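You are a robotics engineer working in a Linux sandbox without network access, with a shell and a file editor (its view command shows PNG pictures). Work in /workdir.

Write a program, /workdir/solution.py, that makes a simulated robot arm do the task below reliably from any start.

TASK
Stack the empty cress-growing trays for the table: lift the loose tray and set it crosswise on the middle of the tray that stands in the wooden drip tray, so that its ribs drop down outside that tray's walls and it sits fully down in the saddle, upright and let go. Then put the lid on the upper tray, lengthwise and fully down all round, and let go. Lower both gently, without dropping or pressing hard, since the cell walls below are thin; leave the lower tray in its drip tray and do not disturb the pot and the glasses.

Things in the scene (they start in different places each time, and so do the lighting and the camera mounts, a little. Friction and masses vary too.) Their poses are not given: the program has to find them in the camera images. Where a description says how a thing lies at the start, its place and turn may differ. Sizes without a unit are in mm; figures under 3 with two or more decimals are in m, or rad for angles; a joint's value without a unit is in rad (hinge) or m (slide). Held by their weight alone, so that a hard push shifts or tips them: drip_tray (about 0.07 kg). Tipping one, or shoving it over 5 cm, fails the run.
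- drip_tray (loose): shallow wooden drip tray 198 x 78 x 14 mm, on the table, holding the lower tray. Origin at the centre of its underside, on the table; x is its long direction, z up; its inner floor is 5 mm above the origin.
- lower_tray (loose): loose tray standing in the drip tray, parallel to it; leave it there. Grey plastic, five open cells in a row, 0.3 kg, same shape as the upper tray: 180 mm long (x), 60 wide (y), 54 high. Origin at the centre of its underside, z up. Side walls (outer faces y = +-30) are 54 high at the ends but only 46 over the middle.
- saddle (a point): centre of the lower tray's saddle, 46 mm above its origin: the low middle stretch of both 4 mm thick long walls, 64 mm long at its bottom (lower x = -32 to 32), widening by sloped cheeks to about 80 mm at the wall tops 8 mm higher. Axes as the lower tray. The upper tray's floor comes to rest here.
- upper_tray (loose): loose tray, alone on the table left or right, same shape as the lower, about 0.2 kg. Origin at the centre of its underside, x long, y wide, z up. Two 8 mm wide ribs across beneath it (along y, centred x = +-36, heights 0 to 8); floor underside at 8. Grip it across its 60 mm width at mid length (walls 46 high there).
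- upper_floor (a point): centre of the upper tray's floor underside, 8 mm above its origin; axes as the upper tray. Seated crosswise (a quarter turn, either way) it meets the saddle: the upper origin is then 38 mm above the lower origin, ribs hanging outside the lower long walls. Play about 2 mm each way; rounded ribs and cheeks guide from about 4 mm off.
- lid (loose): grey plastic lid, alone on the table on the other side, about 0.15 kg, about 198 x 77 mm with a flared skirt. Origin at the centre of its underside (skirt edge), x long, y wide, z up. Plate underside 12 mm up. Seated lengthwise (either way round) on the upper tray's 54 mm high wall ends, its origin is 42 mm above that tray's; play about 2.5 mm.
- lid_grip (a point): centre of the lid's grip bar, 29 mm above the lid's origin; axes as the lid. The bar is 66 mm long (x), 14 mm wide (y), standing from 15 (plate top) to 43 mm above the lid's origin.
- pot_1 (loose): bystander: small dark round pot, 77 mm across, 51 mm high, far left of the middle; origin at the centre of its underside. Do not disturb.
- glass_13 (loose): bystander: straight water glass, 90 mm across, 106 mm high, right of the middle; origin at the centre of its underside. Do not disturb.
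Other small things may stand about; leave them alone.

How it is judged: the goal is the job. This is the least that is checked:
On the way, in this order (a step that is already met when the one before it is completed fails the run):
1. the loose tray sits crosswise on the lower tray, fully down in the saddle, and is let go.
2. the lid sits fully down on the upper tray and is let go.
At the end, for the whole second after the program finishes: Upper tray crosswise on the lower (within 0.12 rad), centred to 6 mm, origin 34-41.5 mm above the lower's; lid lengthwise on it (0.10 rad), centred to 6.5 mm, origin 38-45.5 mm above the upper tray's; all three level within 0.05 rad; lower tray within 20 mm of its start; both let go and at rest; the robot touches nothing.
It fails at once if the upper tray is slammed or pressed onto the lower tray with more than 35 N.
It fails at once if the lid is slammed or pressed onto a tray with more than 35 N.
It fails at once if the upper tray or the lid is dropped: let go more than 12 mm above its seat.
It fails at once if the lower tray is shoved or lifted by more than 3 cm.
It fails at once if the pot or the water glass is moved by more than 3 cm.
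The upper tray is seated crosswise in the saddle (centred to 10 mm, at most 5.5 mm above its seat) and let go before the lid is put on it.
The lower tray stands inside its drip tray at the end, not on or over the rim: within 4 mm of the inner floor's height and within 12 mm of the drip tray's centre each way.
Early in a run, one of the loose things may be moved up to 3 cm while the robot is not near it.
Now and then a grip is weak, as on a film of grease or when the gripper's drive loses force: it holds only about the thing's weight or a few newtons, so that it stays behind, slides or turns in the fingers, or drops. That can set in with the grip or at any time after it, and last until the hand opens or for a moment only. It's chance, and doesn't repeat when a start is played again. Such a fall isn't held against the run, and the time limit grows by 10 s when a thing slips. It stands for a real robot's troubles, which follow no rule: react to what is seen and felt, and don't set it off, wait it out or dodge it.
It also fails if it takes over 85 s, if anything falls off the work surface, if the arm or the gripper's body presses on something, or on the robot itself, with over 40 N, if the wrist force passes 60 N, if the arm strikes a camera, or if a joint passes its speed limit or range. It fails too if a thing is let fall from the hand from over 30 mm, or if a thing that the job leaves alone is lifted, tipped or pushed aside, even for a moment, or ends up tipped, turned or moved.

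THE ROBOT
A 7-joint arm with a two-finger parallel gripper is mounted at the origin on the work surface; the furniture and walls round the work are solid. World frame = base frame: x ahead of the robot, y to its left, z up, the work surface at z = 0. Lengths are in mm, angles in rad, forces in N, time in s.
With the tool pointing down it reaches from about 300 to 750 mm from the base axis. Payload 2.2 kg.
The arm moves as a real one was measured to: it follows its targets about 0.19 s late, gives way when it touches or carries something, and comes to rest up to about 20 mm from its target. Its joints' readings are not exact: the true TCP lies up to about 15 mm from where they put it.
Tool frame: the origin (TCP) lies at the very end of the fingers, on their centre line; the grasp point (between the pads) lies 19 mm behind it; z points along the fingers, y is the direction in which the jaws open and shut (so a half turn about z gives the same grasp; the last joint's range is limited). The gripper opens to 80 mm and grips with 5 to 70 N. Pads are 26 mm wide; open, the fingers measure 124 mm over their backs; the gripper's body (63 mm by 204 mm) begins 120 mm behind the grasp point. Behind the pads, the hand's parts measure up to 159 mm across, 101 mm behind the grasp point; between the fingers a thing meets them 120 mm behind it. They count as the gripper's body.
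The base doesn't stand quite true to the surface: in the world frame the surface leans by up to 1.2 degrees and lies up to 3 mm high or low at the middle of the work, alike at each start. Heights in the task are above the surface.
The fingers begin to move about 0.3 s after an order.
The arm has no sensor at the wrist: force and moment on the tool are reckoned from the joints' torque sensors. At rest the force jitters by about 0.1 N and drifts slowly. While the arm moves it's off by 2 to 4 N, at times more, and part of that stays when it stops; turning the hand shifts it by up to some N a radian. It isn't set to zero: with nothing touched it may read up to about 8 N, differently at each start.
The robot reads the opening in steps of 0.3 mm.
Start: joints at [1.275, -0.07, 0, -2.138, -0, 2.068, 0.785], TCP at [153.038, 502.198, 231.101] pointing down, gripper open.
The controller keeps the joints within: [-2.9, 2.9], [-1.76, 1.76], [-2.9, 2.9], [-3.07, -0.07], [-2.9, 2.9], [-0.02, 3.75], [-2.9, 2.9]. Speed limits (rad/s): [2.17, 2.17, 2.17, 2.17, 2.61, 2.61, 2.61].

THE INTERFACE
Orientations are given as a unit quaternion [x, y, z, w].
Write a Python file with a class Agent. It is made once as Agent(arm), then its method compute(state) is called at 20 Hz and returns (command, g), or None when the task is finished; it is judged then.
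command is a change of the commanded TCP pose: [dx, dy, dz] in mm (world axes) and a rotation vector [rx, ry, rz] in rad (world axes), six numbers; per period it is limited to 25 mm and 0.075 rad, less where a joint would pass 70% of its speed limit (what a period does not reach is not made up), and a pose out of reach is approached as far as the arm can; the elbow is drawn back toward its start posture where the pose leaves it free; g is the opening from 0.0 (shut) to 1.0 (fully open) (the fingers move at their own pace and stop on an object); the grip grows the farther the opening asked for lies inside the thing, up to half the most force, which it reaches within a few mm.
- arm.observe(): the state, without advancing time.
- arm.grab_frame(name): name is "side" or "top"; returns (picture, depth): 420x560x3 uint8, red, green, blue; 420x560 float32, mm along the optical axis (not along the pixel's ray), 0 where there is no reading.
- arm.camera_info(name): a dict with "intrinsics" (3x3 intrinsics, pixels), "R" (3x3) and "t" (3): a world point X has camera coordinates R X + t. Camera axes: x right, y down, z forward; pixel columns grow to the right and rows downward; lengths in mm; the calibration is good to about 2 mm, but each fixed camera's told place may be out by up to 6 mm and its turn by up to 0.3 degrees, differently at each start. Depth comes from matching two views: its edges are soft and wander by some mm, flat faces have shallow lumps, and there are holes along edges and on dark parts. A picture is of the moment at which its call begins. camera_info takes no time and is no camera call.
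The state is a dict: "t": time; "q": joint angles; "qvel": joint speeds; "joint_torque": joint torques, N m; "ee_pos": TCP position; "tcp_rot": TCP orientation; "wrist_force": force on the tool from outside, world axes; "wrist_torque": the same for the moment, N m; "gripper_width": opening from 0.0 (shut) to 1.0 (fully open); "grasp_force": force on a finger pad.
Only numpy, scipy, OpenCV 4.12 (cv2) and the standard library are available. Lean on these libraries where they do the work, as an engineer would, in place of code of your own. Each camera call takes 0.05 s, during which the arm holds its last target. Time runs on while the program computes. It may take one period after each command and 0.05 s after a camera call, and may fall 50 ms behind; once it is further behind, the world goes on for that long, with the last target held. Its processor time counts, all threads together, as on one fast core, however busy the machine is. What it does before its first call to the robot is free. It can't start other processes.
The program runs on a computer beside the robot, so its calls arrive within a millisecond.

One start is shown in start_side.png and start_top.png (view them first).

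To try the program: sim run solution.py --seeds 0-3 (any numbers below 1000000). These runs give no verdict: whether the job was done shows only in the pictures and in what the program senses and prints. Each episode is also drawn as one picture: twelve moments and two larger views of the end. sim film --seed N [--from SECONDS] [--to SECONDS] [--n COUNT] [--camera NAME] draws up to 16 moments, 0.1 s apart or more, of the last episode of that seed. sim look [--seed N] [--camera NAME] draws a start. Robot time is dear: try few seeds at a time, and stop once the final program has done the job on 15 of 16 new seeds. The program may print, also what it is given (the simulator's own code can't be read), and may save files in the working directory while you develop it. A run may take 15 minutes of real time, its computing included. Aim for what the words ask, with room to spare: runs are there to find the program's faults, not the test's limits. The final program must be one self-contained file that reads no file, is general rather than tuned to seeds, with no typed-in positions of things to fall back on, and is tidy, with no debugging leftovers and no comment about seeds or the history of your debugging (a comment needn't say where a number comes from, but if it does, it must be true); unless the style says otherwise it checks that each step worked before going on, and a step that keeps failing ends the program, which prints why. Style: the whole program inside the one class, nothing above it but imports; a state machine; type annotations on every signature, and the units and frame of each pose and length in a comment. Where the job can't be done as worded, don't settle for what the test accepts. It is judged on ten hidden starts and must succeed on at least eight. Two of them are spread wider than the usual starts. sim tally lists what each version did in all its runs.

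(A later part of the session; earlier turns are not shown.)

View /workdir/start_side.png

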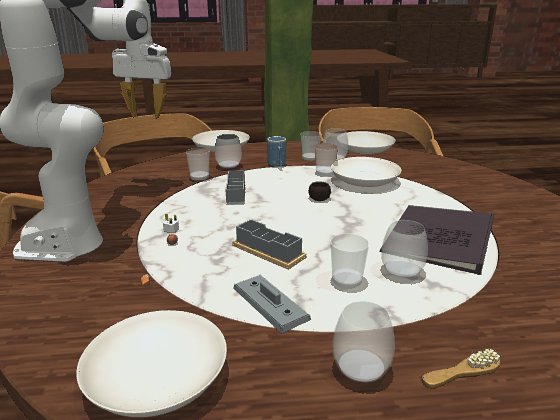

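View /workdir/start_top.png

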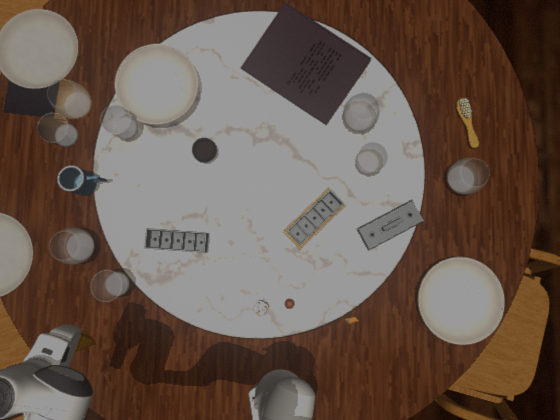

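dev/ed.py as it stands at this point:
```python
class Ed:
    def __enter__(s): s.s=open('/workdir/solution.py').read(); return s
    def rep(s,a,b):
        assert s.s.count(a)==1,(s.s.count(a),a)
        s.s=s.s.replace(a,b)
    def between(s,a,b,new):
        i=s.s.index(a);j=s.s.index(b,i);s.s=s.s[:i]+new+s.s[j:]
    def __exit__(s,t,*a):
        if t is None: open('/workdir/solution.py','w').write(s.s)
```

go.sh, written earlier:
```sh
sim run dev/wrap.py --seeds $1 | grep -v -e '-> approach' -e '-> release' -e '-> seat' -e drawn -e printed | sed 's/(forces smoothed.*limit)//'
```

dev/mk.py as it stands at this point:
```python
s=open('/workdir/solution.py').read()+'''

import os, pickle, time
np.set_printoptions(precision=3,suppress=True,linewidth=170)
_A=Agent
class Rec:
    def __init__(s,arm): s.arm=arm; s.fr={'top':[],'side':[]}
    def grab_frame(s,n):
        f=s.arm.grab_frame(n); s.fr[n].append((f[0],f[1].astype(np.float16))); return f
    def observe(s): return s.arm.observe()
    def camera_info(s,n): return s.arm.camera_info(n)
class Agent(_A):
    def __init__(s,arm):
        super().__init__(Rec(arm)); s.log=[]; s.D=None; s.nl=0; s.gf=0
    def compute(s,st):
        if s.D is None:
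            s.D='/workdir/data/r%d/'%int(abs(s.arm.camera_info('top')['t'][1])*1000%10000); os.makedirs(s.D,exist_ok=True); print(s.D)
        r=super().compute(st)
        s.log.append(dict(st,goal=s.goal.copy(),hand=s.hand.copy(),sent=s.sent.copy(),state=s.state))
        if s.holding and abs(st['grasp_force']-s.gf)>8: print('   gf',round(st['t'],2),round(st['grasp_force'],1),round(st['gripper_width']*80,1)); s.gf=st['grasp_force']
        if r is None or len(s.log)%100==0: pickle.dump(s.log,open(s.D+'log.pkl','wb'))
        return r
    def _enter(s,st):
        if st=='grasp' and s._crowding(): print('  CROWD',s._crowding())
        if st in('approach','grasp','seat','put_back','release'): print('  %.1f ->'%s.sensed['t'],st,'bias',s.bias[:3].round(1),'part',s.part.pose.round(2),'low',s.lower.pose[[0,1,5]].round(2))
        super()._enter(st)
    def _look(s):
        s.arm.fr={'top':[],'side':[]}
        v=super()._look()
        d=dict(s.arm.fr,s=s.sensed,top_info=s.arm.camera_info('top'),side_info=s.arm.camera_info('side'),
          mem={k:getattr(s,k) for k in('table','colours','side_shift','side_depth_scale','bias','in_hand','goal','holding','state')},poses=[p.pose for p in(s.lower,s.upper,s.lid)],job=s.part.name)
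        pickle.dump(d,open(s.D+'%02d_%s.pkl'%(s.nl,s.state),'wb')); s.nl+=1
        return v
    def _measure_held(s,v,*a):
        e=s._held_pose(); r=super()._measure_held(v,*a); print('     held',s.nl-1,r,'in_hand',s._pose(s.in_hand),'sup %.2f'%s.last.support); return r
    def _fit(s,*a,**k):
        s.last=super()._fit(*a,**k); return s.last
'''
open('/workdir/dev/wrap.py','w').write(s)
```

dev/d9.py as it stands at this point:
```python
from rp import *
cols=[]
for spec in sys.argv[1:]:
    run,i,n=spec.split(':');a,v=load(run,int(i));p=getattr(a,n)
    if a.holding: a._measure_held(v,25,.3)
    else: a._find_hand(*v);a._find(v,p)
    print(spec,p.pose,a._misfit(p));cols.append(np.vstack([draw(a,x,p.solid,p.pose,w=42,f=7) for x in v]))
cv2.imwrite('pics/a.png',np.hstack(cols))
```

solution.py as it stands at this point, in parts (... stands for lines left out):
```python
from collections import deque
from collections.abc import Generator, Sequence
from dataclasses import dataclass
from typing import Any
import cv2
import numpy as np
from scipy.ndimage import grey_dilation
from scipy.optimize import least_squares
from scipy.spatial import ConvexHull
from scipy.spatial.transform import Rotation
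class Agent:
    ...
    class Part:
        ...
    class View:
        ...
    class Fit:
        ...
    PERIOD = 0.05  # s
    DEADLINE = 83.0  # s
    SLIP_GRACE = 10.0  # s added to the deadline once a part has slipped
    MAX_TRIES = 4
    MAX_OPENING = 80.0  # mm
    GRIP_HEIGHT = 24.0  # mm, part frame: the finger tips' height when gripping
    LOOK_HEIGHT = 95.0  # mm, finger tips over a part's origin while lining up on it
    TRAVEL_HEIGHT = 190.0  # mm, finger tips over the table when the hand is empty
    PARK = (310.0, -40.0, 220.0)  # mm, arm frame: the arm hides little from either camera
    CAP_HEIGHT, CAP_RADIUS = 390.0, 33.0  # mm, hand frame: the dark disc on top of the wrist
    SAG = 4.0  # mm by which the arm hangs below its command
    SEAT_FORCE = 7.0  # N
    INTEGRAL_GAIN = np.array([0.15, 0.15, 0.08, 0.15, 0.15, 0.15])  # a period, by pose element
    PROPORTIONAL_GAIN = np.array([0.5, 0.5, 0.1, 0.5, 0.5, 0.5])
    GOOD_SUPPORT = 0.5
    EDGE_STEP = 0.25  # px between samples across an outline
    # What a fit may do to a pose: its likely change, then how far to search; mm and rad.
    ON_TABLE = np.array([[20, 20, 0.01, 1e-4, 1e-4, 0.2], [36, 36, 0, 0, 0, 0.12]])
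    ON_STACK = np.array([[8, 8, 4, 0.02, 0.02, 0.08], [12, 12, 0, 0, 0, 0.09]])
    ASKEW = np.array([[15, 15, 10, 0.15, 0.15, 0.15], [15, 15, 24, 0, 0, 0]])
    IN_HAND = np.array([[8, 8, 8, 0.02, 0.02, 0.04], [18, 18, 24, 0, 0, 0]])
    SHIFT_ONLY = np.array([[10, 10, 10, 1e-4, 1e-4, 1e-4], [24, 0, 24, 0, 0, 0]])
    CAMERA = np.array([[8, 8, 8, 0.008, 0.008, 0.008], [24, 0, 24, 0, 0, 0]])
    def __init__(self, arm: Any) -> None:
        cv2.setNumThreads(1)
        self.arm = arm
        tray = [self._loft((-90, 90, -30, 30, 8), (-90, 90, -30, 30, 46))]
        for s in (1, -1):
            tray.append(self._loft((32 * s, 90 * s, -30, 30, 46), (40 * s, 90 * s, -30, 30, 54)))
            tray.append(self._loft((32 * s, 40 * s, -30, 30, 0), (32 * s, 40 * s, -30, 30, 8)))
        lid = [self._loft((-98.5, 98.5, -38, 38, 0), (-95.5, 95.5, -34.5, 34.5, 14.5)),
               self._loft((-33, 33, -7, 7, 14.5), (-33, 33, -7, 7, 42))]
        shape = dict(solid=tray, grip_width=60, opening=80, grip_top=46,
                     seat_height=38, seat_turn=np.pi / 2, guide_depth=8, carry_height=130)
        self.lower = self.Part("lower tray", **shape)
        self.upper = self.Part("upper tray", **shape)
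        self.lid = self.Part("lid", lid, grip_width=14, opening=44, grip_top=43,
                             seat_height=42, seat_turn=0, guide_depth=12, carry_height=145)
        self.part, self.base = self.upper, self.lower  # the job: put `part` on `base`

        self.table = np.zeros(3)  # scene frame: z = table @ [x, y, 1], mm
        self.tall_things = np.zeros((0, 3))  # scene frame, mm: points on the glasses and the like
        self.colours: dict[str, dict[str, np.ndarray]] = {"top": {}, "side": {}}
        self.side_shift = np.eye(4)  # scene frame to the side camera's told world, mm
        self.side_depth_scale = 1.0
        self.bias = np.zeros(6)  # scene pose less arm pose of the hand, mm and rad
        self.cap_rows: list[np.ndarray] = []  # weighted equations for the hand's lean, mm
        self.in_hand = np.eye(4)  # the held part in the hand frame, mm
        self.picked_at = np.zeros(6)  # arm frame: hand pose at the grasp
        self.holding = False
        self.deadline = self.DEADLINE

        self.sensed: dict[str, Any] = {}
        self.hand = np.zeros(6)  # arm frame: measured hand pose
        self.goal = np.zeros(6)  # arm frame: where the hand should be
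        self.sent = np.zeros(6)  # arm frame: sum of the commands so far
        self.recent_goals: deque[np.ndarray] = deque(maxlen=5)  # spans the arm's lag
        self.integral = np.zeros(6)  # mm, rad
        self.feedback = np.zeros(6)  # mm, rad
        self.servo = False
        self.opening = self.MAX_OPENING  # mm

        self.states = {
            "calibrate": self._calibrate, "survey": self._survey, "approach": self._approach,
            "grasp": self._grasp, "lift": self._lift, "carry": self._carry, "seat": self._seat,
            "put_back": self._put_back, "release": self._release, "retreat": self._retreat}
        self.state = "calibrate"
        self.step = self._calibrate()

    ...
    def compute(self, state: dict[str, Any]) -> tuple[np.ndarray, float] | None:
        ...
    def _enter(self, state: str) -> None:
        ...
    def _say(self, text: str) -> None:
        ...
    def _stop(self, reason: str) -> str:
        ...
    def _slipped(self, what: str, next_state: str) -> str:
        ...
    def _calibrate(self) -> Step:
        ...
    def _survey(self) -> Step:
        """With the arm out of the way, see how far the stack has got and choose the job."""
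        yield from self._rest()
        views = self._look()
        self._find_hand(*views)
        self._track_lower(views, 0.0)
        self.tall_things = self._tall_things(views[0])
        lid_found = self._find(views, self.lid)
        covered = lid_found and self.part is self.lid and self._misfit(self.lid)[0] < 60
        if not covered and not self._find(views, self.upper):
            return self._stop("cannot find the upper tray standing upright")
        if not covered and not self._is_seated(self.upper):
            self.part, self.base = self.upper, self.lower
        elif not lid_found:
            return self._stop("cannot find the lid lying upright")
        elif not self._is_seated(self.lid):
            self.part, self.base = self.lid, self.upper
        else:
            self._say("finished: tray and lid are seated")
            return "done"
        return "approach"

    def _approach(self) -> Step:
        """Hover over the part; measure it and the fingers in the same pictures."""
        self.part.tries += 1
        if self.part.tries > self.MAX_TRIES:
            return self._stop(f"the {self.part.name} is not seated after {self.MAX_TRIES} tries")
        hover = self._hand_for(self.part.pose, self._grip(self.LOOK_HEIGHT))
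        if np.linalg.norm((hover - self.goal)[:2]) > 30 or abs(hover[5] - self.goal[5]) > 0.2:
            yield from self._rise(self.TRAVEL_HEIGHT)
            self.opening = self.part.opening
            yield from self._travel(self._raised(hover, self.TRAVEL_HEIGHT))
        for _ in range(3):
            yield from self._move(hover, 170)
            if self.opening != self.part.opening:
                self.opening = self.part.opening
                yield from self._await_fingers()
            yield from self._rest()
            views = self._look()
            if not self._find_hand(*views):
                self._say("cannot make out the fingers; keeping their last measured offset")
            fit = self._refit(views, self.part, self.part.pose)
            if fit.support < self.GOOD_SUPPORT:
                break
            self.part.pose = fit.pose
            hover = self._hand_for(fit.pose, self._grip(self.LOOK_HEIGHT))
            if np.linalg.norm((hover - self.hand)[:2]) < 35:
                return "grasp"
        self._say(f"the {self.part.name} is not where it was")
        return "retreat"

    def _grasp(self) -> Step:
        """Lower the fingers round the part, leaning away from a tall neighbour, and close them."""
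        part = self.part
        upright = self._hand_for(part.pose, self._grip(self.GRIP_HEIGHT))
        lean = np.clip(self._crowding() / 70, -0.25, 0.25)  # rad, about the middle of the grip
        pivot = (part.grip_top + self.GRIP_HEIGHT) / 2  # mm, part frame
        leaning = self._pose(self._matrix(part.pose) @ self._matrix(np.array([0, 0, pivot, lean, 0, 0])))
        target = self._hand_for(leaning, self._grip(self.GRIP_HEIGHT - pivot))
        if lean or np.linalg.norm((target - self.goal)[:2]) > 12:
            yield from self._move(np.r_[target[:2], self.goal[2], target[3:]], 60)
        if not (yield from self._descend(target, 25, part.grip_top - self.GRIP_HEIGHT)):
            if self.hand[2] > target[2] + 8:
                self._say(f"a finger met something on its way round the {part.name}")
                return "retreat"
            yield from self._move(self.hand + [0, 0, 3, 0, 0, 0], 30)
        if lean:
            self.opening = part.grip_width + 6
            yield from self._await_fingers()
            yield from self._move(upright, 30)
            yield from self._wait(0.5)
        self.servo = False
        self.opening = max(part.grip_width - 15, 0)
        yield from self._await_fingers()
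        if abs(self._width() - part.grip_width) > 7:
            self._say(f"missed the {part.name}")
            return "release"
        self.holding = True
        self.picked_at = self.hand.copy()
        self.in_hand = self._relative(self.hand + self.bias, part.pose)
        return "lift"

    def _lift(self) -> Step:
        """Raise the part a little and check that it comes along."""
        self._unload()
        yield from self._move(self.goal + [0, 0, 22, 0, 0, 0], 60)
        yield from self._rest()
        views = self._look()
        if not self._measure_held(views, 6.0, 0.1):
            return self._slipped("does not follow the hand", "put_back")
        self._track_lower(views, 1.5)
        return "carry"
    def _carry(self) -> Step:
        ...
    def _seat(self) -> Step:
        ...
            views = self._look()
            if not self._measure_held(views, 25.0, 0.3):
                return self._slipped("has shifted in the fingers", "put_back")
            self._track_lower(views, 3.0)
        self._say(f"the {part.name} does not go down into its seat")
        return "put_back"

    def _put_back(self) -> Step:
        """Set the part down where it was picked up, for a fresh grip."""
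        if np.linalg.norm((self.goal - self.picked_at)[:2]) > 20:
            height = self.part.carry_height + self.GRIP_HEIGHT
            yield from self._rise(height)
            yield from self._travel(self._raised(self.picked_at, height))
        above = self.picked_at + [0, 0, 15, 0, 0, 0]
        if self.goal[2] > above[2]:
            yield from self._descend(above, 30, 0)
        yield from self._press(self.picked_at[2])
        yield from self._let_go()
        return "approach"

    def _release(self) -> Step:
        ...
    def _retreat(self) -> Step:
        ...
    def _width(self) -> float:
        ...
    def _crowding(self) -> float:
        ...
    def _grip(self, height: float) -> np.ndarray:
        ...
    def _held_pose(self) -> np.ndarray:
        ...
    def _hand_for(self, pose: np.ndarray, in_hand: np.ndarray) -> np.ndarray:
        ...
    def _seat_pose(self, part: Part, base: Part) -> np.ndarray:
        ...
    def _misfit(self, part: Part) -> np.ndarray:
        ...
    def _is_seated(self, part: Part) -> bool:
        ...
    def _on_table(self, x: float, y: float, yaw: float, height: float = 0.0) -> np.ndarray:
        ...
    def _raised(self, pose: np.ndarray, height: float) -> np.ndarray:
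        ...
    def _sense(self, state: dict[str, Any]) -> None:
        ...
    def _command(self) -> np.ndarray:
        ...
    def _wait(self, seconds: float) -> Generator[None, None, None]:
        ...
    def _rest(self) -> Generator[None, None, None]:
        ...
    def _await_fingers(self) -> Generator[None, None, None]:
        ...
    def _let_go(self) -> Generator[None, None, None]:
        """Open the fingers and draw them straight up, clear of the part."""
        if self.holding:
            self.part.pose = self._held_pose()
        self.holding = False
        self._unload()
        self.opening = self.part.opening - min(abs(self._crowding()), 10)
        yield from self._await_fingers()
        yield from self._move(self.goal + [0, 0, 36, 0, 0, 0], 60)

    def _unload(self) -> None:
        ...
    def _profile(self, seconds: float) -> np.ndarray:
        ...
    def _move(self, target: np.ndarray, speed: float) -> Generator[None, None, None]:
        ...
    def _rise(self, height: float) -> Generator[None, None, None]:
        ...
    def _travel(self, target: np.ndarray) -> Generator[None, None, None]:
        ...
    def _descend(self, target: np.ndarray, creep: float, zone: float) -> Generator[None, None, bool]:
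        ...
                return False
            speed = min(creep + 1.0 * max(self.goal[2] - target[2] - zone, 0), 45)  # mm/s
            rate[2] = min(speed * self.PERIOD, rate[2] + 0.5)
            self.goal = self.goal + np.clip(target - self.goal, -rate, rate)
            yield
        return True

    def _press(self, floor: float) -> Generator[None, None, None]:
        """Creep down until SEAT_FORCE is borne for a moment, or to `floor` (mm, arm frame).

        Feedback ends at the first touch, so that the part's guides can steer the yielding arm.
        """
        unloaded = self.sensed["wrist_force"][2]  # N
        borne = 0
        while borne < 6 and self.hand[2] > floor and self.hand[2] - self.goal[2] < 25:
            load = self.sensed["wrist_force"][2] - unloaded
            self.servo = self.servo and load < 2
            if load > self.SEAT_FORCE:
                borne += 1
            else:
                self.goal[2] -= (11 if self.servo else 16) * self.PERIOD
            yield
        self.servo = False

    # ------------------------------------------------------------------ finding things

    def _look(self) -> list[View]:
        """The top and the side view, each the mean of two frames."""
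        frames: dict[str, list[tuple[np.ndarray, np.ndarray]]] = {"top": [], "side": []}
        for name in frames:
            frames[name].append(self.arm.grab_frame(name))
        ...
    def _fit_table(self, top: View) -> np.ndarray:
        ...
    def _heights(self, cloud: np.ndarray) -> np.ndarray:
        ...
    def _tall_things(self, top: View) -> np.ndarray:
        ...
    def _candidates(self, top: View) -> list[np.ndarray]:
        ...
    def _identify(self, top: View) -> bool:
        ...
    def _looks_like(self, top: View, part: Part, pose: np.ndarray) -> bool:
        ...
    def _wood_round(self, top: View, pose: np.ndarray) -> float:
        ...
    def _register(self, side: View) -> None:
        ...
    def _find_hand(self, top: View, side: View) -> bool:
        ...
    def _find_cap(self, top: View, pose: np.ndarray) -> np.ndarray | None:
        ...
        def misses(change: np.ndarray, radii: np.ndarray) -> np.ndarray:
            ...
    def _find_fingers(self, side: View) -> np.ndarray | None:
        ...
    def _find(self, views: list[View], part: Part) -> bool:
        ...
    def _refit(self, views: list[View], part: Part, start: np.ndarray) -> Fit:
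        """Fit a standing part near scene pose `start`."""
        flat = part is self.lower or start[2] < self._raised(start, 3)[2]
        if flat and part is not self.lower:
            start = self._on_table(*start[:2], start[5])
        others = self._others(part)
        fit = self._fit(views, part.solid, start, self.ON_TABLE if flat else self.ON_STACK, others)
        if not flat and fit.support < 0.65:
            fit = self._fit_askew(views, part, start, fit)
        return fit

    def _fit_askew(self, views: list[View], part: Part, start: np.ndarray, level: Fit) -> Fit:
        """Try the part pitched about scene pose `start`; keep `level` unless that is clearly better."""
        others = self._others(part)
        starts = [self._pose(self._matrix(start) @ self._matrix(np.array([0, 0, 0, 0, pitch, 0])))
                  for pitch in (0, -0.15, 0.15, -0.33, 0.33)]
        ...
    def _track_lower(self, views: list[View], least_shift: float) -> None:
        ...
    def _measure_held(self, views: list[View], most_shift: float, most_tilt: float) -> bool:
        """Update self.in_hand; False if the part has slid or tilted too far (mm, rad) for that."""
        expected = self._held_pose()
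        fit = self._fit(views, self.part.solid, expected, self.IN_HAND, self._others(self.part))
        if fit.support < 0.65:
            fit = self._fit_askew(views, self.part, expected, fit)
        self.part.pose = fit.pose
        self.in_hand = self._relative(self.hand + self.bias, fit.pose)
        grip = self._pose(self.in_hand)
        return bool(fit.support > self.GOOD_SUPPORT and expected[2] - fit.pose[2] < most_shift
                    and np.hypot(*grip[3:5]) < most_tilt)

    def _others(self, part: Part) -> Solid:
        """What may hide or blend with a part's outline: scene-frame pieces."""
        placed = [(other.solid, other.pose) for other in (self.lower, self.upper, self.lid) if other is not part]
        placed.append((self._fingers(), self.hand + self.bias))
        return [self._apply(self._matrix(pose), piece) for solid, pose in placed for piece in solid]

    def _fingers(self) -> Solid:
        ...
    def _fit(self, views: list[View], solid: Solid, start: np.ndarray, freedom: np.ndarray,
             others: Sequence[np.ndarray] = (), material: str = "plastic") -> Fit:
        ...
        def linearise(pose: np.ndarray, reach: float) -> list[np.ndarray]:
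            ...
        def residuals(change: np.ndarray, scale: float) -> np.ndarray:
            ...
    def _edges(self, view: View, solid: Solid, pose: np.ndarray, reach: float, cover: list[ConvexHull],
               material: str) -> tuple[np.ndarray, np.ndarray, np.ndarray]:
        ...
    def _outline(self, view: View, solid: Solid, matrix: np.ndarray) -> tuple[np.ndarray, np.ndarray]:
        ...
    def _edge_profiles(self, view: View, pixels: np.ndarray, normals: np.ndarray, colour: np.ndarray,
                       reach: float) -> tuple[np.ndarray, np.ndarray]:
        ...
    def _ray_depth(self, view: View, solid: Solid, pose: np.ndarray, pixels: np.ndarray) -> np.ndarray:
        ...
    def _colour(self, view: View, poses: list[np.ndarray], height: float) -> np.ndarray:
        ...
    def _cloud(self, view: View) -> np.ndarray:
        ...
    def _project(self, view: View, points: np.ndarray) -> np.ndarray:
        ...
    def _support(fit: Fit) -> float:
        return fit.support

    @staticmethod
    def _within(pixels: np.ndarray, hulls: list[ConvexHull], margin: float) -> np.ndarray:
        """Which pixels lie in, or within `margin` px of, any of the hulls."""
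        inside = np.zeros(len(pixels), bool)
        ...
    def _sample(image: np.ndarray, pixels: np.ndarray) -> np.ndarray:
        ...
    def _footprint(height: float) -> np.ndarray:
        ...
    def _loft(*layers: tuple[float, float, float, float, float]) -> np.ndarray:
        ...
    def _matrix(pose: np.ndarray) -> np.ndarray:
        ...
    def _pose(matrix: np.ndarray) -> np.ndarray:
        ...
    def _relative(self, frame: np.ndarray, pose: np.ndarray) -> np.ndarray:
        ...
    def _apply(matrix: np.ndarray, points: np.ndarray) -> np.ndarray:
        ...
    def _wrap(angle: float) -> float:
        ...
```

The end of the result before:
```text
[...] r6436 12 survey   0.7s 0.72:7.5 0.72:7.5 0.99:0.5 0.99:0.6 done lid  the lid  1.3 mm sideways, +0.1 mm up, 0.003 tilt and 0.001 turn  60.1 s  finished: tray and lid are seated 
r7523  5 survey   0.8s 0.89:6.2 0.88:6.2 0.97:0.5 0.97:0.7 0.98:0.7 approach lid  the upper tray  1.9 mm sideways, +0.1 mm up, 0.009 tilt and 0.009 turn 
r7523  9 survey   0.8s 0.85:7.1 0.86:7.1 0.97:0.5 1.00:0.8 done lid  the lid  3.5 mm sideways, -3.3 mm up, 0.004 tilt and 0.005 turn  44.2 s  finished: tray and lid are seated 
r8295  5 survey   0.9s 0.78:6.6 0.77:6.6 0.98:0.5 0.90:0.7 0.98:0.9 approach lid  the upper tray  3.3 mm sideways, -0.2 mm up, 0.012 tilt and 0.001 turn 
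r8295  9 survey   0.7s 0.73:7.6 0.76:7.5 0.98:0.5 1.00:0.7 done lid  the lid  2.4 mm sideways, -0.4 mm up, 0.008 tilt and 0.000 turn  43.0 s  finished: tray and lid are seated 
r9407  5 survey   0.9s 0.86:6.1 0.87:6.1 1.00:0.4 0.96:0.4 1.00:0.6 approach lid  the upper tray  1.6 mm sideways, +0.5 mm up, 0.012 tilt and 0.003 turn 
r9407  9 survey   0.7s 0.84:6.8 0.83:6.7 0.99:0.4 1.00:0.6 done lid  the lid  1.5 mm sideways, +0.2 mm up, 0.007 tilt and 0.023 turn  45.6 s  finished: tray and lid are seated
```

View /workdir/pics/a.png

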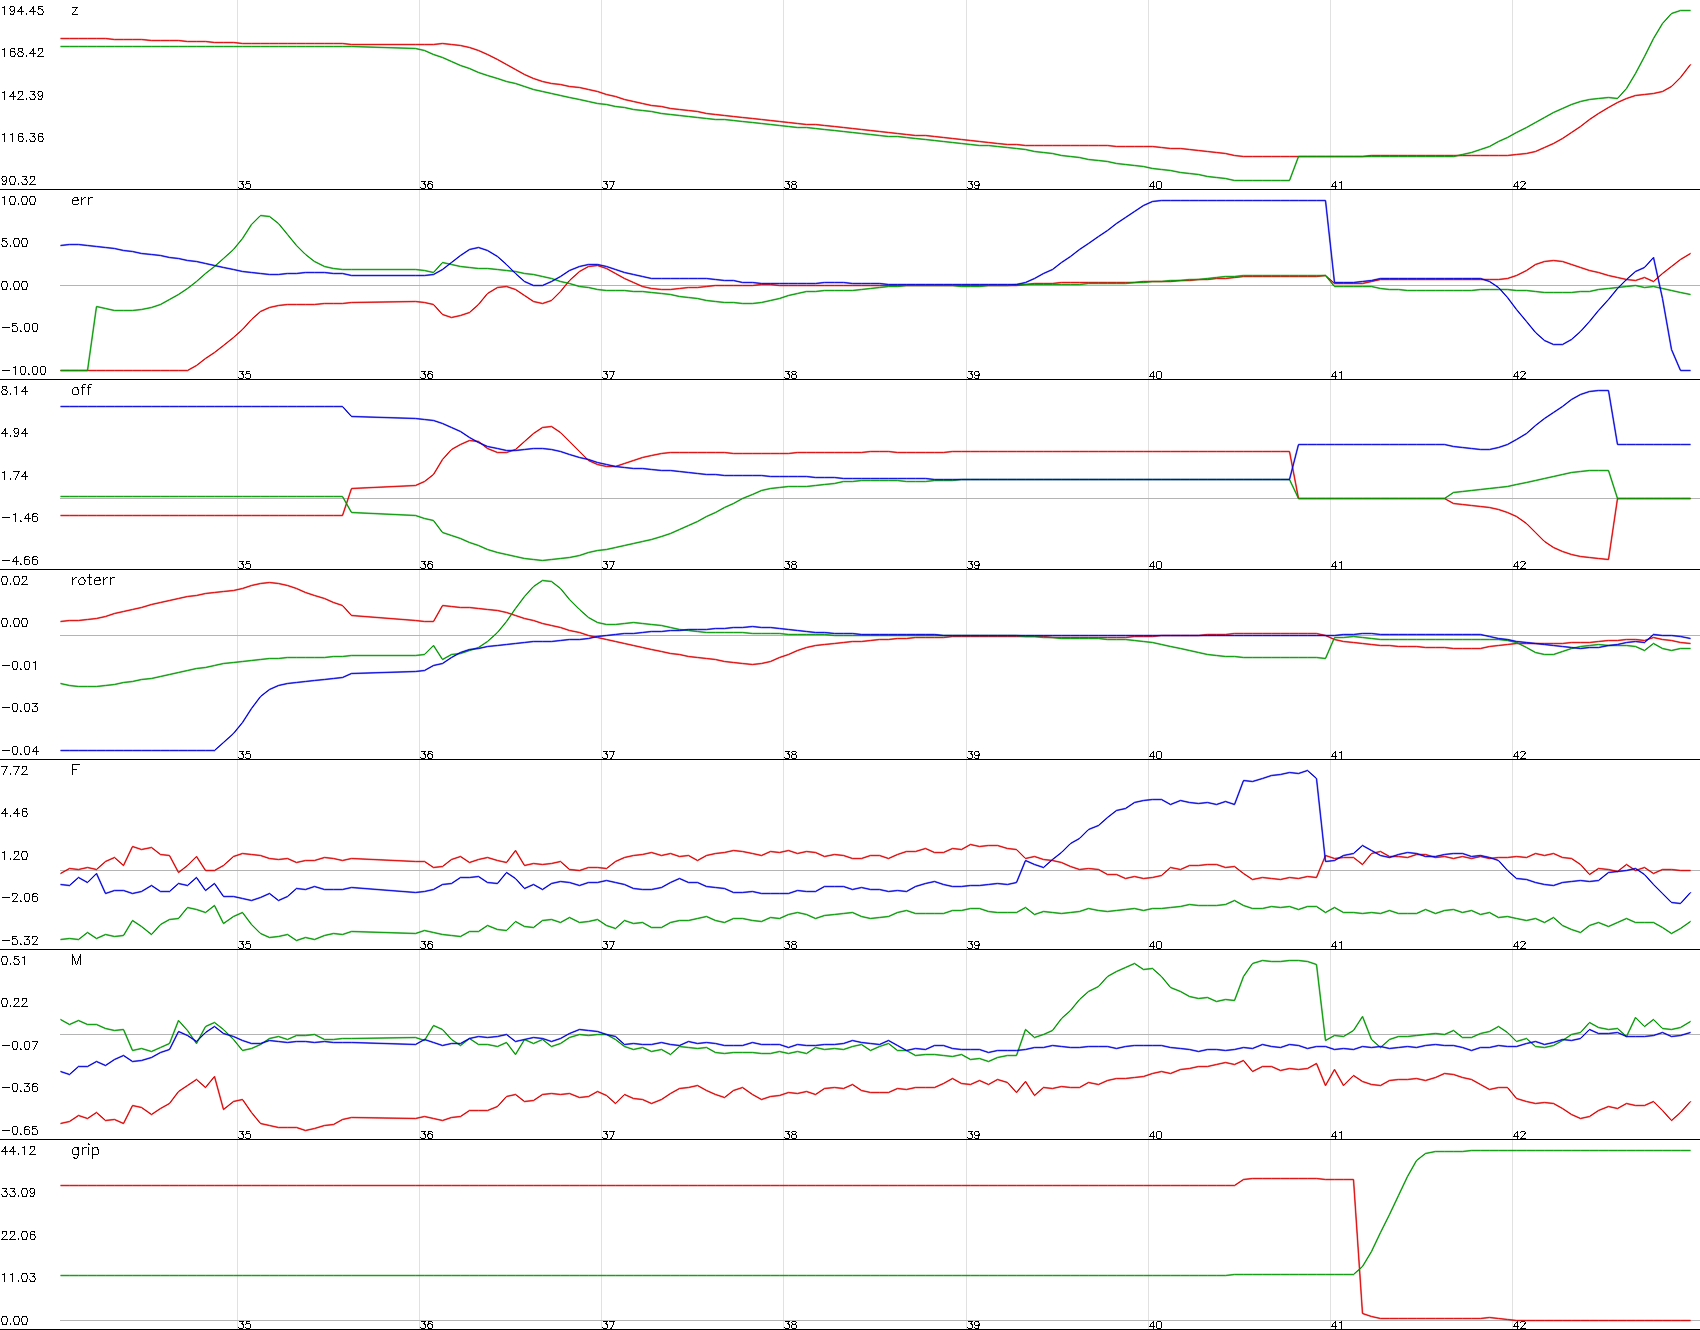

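```bash
cd /workdir/dev; python3 - <<'E'
from ed import Ed
with Ed() as e:
    e.between('''        views = self._look()
        if not self._measure_held(views, 6.0, 0.1):''',"    def _put_back(",'''        views = self._look()
        expected = self._held_pose()
        fit = self._measure_held(views)
        if not self._held_well(fit, 0.1) or expected[2] - fit.pose[2] > 6:
            return self._slipped("does not follow the hand", "put_back")
        self._track_lower(views, 1.5)
        self.seat_tries = 0
        return "carry"

    def _carry(self) -> Step:
        """Bring the part over its seat and measure it there, where the arm's error counts."""
        over = self._raised(self._seat_pose(self.part, self.base), self.part.carry_height)
        hand = self._hand_for(over, self.in_hand)
        yield from self._move(np.r_[self.goal[:2], hand[2], self.goal[3:]], 200)
        # If the arm hides the part from above, turn one end out in front of the forearm.
        turned = np.r_[over[:5], np.arctan2(over[1], over[0]) + 0.7]
        for pose in (over, turned):
            yield from self._travel(self._hand_for(pose, self.in_hand))
            yield from self._rest()
            views = self._look()
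            expected = self._held_pose()
            fit = self._measure_held(views)
            if not self._held_well(fit, 0.3):
                return self._slipped("has turned in the fingers", "put_back")
            # The sideways part of the surprise is the arm's error, which does not turn with the hand.
            self.bias[:2] += (fit.pose - expected)[:2]
            self.in_hand = self._relative(self.hand + self.bias, fit.pose)
            if fit.doubt < 2.3:
                break
        self._track_lower(views, 4.0)
        if pose is turned:
            yield from self._travel(self._hand_for(over, self.in_hand))
        return "seat"

    def _seat(self) -> Step:
        """Lower the part until it is felt to rest; it must then be at its seat's height."""
        part = self.part
        self.seat_tries += 1
        target = self._hand_for(self._seat_pose(part, self.base), self.in_hand)
        if (yield from self._descend(target + [0, 0, part.guide_depth + 6, 0, 0, 0], 11, 0)):
            unloaded = self.sensed["wrist_force"].copy()
            yield from self._press(target[2] - 5, unloaded)
            if self.hand[2] - target[2] > self.SEAT_GAP:
                self._say(f"the {part.name} is perched; feeling for the seat")
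                yield from self._circle(self.hand[2] - 4, unloaded)
                yield from self._press(target[2] - 5, unloaded)
        gap = self.hand[2] - target[2]
        self._say(f"the {part.name} rests {gap:+.1f} mm from its seat's height")
        if gap < self.SEAT_GAP:
            return "release"
        self._unload()
        yield from self._move(self.goal + [0, 0, 15, 0, 0, 0], 40)
        return "carry" if self.seat_tries < 3 else "put_back"

''')
    e.rep("yield from self._press(self.picked_at[2])","yield from self._press(self.picked_at[2], self.sensed[\"wrist_force\"].copy())")
    e.rep("def _press(self, floor: float)","def _press(self, floor: float, unloaded: np.ndarray)")
    e.rep('''        Feedback ends at the first touch, so that the part's guides can steer the yielding arm.
        """
        unloaded = self.sensed["wrist_force"][2]  # N
''','''        `unloaded` is the wrist force (N, world axes) read with nothing touched. Feedback ends at
        the first touch, so that the part's guides can steer the yielding arm.
        """
''')
    e.rep('load = self.sensed["wrist_force"][2] - unloaded\n','load = self.sensed["wrist_force"][2] - unloaded[2]\n')
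    e.rep("    # ------------------------------------------------------------------ finding",'''    def _circle(self, floor: float, unloaded: np.ndarray) -> Generator[None, None, None]:
        """Slide the lightly pressed part in a widening circle until it sinks to `floor` (mm, arm frame)."""
        centre, start = self.goal + [0, 0, 3, 0, 0, 0], self.hand.copy()
        for tick in range(80):
            push = np.linalg.norm((self.sensed["wrist_force"] - unloaded)[:2])  # N
            if self.hand[2] < floor or push > 8:
                break
            radius, angle = min(0.5 * tick, 6 + 0.1 * tick), 0.17 * tick  # mm, rad
            self.goal = centre + [radius * np.cos(angle), radius * np.sin(angle), 0, 0, 0, 0]
            yield
        self.goal[:2] = (centre + self.hand - start)[:2]
        yield from self._wait(0.3)

    # ------------------------------------------------------------------ finding''')
    e.between("    def _measure_held(","        expected = self._held_pose()\n        fit = self._fit(",'''    def _measure_held(self, views: list[View]) -> Fit:
        """Fit the held part near where it is expected, and update self.in_hand."""
''')
    e.between("        grip = self._pose(self.in_hand)","    def _others(",'''        return fit

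    def _held_well(self, fit: Fit, most_tilt: float) -> bool:
        """Whether the held part was seen, and is tilted in the hand by under `most_tilt` rad."""
        return bool(fit.support > self.GOOD_SUPPORT and np.hypot(*self._pose(self.in_hand)[3:5]) < most_tilt)

''')
    e.rep("        self.holding = False\n        self.deadline","        self.holding = False\n        self.seat_tries = 0  # with the present grip\n        self.deadline")
    e.rep("    SEAT_FORCE = 7.0  # N\n","    SEAT_FORCE = 7.0  # N\n    SEAT_GAP = 4.5  # mm over its seat within which a resting part counts as down\n")
E
cd ..; python3 - <<'E'
s=open('dev/mk.py').read()
s=s.replace("e=s._held_pose(); r=super()._measure_held(v,*a); print('     held',s.nl-1,r,'in_hand',s._pose(s.in_hand),'sup %.2f'%s.last.support); return r","r=super()._measure_held(v,*a); print('     held',s.nl-1,'in_hand',s._pose(s.in_hand),'sup %.2f doubt %.1f'%(r.support,r.doubt)); return r")
s=s.replace("open('/workdir/dev/wrap.py','w').write(s)","""open('/workdir/dev/wrap.py','w').write(s)
open('/workdir/dev/inj_off.py','w').write(s+'''
_B=Agent
class Agent(_B):
    def _seat(s):
        if s.seat_tries==0:
            rng=np.random.default_rng(int(s.D[15:-1])+s.nl); a=rng.uniform(0,6.28); d=6.5*np.array([np.cos(a),np.sin(a)]); s.bias[:2]+=d; print('   INJECT',d)
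        return super()._seat()
''')
open('/workdir/dev/inj_drop.py','w').write(s+'''
_B=Agent
class Agent(_B):
    t0=None;done=None;n=0
    def compute(s,st):
        r=super().compute(st)
        k=int(s.D[15:-1]); who=s.upper if k%2==0 else s.lid
        if r is not None and s.state=='carry' and s.part is who and s.t0 is None:
            s.t0=st['t']+np.random.default_rng(k).uniform(1.2,4.0)
        if r is not None and s.t0 and st['t']>s.t0 and s.n<5:
            if s.n==0: print('   INJECT drop',st['t'],s.state,s.hand)
            s.n+=1; return r[0],(s.part.grip_width+14)/80
        return r
''')""")
open('dev/mk.py','w').write(s)
s=open('dev/reg.py').read().replace("a._measure_held(v,25,.3)","a._measure_held(v).support>.5");open('dev/reg.py','w').write(s)
s=open('dev/d9.py').read().replace("a._measure_held(v,25,.3)","a._measure_held(v)");open('dev/d9.py','w').write(s)
E
python3 dev/mk.py; sed -i 's#dev/wrap.py#dev/${2:-wrap}.py#' dev/go.sh; rm -rf data/r*; sh dev/go.sh 9,31; sh dev/go.sh 12,13 inj_off
```

```text
seed 9: ran (48.05 s, 1.95 s of it while the program computed)
  peaks : {'wrist_N': 7.52, 'joint_speed': 0.59}
    /workdir/data/r4393/
      7.8 -> grasp bias [ 5.1 10.  -5.9] part [ 304.19 -271.36    1.52   -0.01    0.      0.05] low [598.09  47.01   0.2 ]
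       gf 11.01 35.0 57.5
         held 3 in_hand [  0.841  -6.994 -18.637  -0.01   -0.001  -0.002] sup 0.81 doubt 1.7
       gf 15.32 25.2 57.8
       gf 15.38 35.5 57.2
         held 4 in_hand [ -1.824  -3.69  -26.343  -0.009   0.01   -0.001] sup 0.91 doubt 1.0
     21.2 s  the upper tray rests +0.8 mm from its seat's height
     26.2 s  the upper tray is off its seat by 1.6 mm sideways, +0.1 mm up, 0.007 rad of tilt and 0.001 rad of turn
      29.8 -> grasp bias [-0.9  4.2 -3. ] part [451.35 351.96  -5.85  -0.01   0.     0.85] low [598.07  47.04   0.2 ]
         held 7 in_hand [ -0.668   1.469 -21.037   0.007   0.001  -0.001] sup 0.88 doubt 1.3
         held 8 in_hand [  4.14   -5.93  -24.484   0.006  -0.002  -0.008] sup 0.90 doubt 0.9
     42.6 s  the lid rests -2.2 mm from its seat's height
     46.5 s  the lid is off its seat by 2.4 mm sideways, -0.7 mm up, 0.004 rad of tilt and 0.015 rad of turn
     46.5 s  finished: tray and lid are seated
seed 31: ran (49.23 s, 2.08 s of it while the program computed)
  peaks : {'wrist_N': 6.15, 'joint_speed': 0.63}
    /workdir/data/r3985/
      9.0 -> grasp bias [-1.9  4.5  8.5] part [570.76 360.66   3.98  -0.01  -0.     1.69] low [ 563.84 -158.4     2.87]
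       gf 12.4 35.0 57.8
         held 3 in_hand [  0.093   0.455 -20.963  -0.001  -0.005  -0.001] sup 0.93 doubt 1.3
         held 4 in_hand [  1.235  -3.65  -20.639   0.     -0.005   0.006] sup 1.00 doubt 6.6
         held 5 in_hand [  0.29    6.75  -22.116  -0.001   0.002   0.006] sup 0.98 doubt 1.8
     24.6 s  the upper tray rests +1.4 mm from its seat's height
     28.7 s  the upper tray is off its seat by 3.2 mm sideways, +0.8 mm up, 0.005 rad of tilt and 0.005 rad of turn
      31.9 -> grasp bias [ 6.8 13.8  2.8] part [ 478.69 -305.98   10.48   -0.01   -0.      2.95] low [ 564.56 -158.85    2.87]
         held 8 in_hand [  0.329  -0.475 -22.076   0.015   0.      3.139] sup 0.96 doubt 1.6
         held 9 in_hand [ -0.552   2.241 -20.427   0.01   -0.021   3.136] sup 1.00 doubt 1.2
     43.8 s  the lid rests +0.8 mm from its seat's height
     47.7 s  the lid is off its seat by 2.5 mm sideways, +2.6 mm up, 0.009 rad of tilt and 0.007 rad of turn
     47.7 s  finished: tray and lid are seated
2 run
seed 12: ran (46.09 s, 1.69 s of it while the program computed)
  peaks : {'wrist_N': 7.39, 'joint_speed': 0.63}
    /workdir/data/r1651/
      8.7 -> grasp bias [-7.2  8.3 -5.3] part [463.65 395.84  -6.82  -0.01  -0.     1.22] low [592.02 -57.07   2.9 ]
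       gf 11.82 35.0 57.5
         held 3 in_hand [  0.612   1.553 -22.555   0.018  -0.003   0.001] sup 0.97 doubt 1.1
         held 4 in_hand [  5.858  -1.56  -22.006   0.015  -0.015   0.008] sup 0.99 doubt 0.9
       INJECT [-6.284 -1.663]
     21.3 s  the upper tray rests +1.1 mm from its seat's height
     25.3 s  the upper tray is off its seat by 4.0 mm sideways, +0.1 mm up, 0.007 rad of tilt and 0.001 rad of turn
      28.7 -> grasp bias [ 1.  12.8 -5.9] part [ 487.91 -370.64    1.03   -0.01   -0.      0.76] low [593.71 -56.26   2.89]
         held 7 in_hand [ -1.617   1.094 -22.344   0.01    0.007  -0.003] sup 0.96 doubt 1.0
         held 8 in_hand [ -1.744   4.74  -19.778   0.012   0.012  -0.004] sup 0.98 doubt 1.2
       INJECT [-3.496 -5.48 ]
     40.6 s  the lid rests +0.9 mm from its seat's height
     44.5 s  the lid is off its seat by 3.7 mm sideways, +0.0 mm up, 0.004 rad of tilt and 0.002 rad of turn
     44.5 s  finished: tray and lid are seated
seed 13: ran (46.21 s, 1.66 s of it while the program computed)
  peaks : {'wrist_N': 8.15, 'joint_speed': 0.64}
    /workdir/data/r8608/
      8.8 -> grasp bias [-4.5  4.5  5.5] part [527.01 374.85   3.18  -0.01  -0.     0.72] low [611.01 -62.63   2.87]
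       gf 11.97 35.0 57.5
         held 3 in_hand [ -0.81    2.538 -21.693   0.005   0.      0.002] sup 0.92 doubt 1.4
         held 4 in_hand [  7.794  -1.336 -21.704   0.006  -0.014  -0.003] sup 0.99 doubt 0.8
       INJECT [ 1.845 -6.233]
     21.4 s  the upper tray rests -0.0 mm from its seat's height
     25.5 s  the upper tray is off its seat by 3.1 mm sideways, +0.2 mm up, 0.004 rad of tilt and 0.001 rad of turn
      28.6 -> grasp bias [ 4.3 14.3  5.1] part [ 475.7  -317.54   11.95   -0.01   -0.      1.39] low [611.22 -62.16   2.86]
         held 7 in_hand [ -1.782  -0.577 -21.232   0.004   0.008  -0.   ] sup 0.98 doubt 1.4
         held 8 in_hand [ -2.785   4.223 -20.843   0.008   0.019   0.006] sup 0.99 doubt 1.0
       INJECT [6.467 0.659]
     40.8 s  the lid rests +0.1 mm from its seat's height
     44.6 s  the lid is off its seat by 4.6 mm sideways, -1.9 mm up, 0.007 rad of tilt and 0.005 rad of turn
     44.6 s  finished: tray and lid are seated
2 run
```

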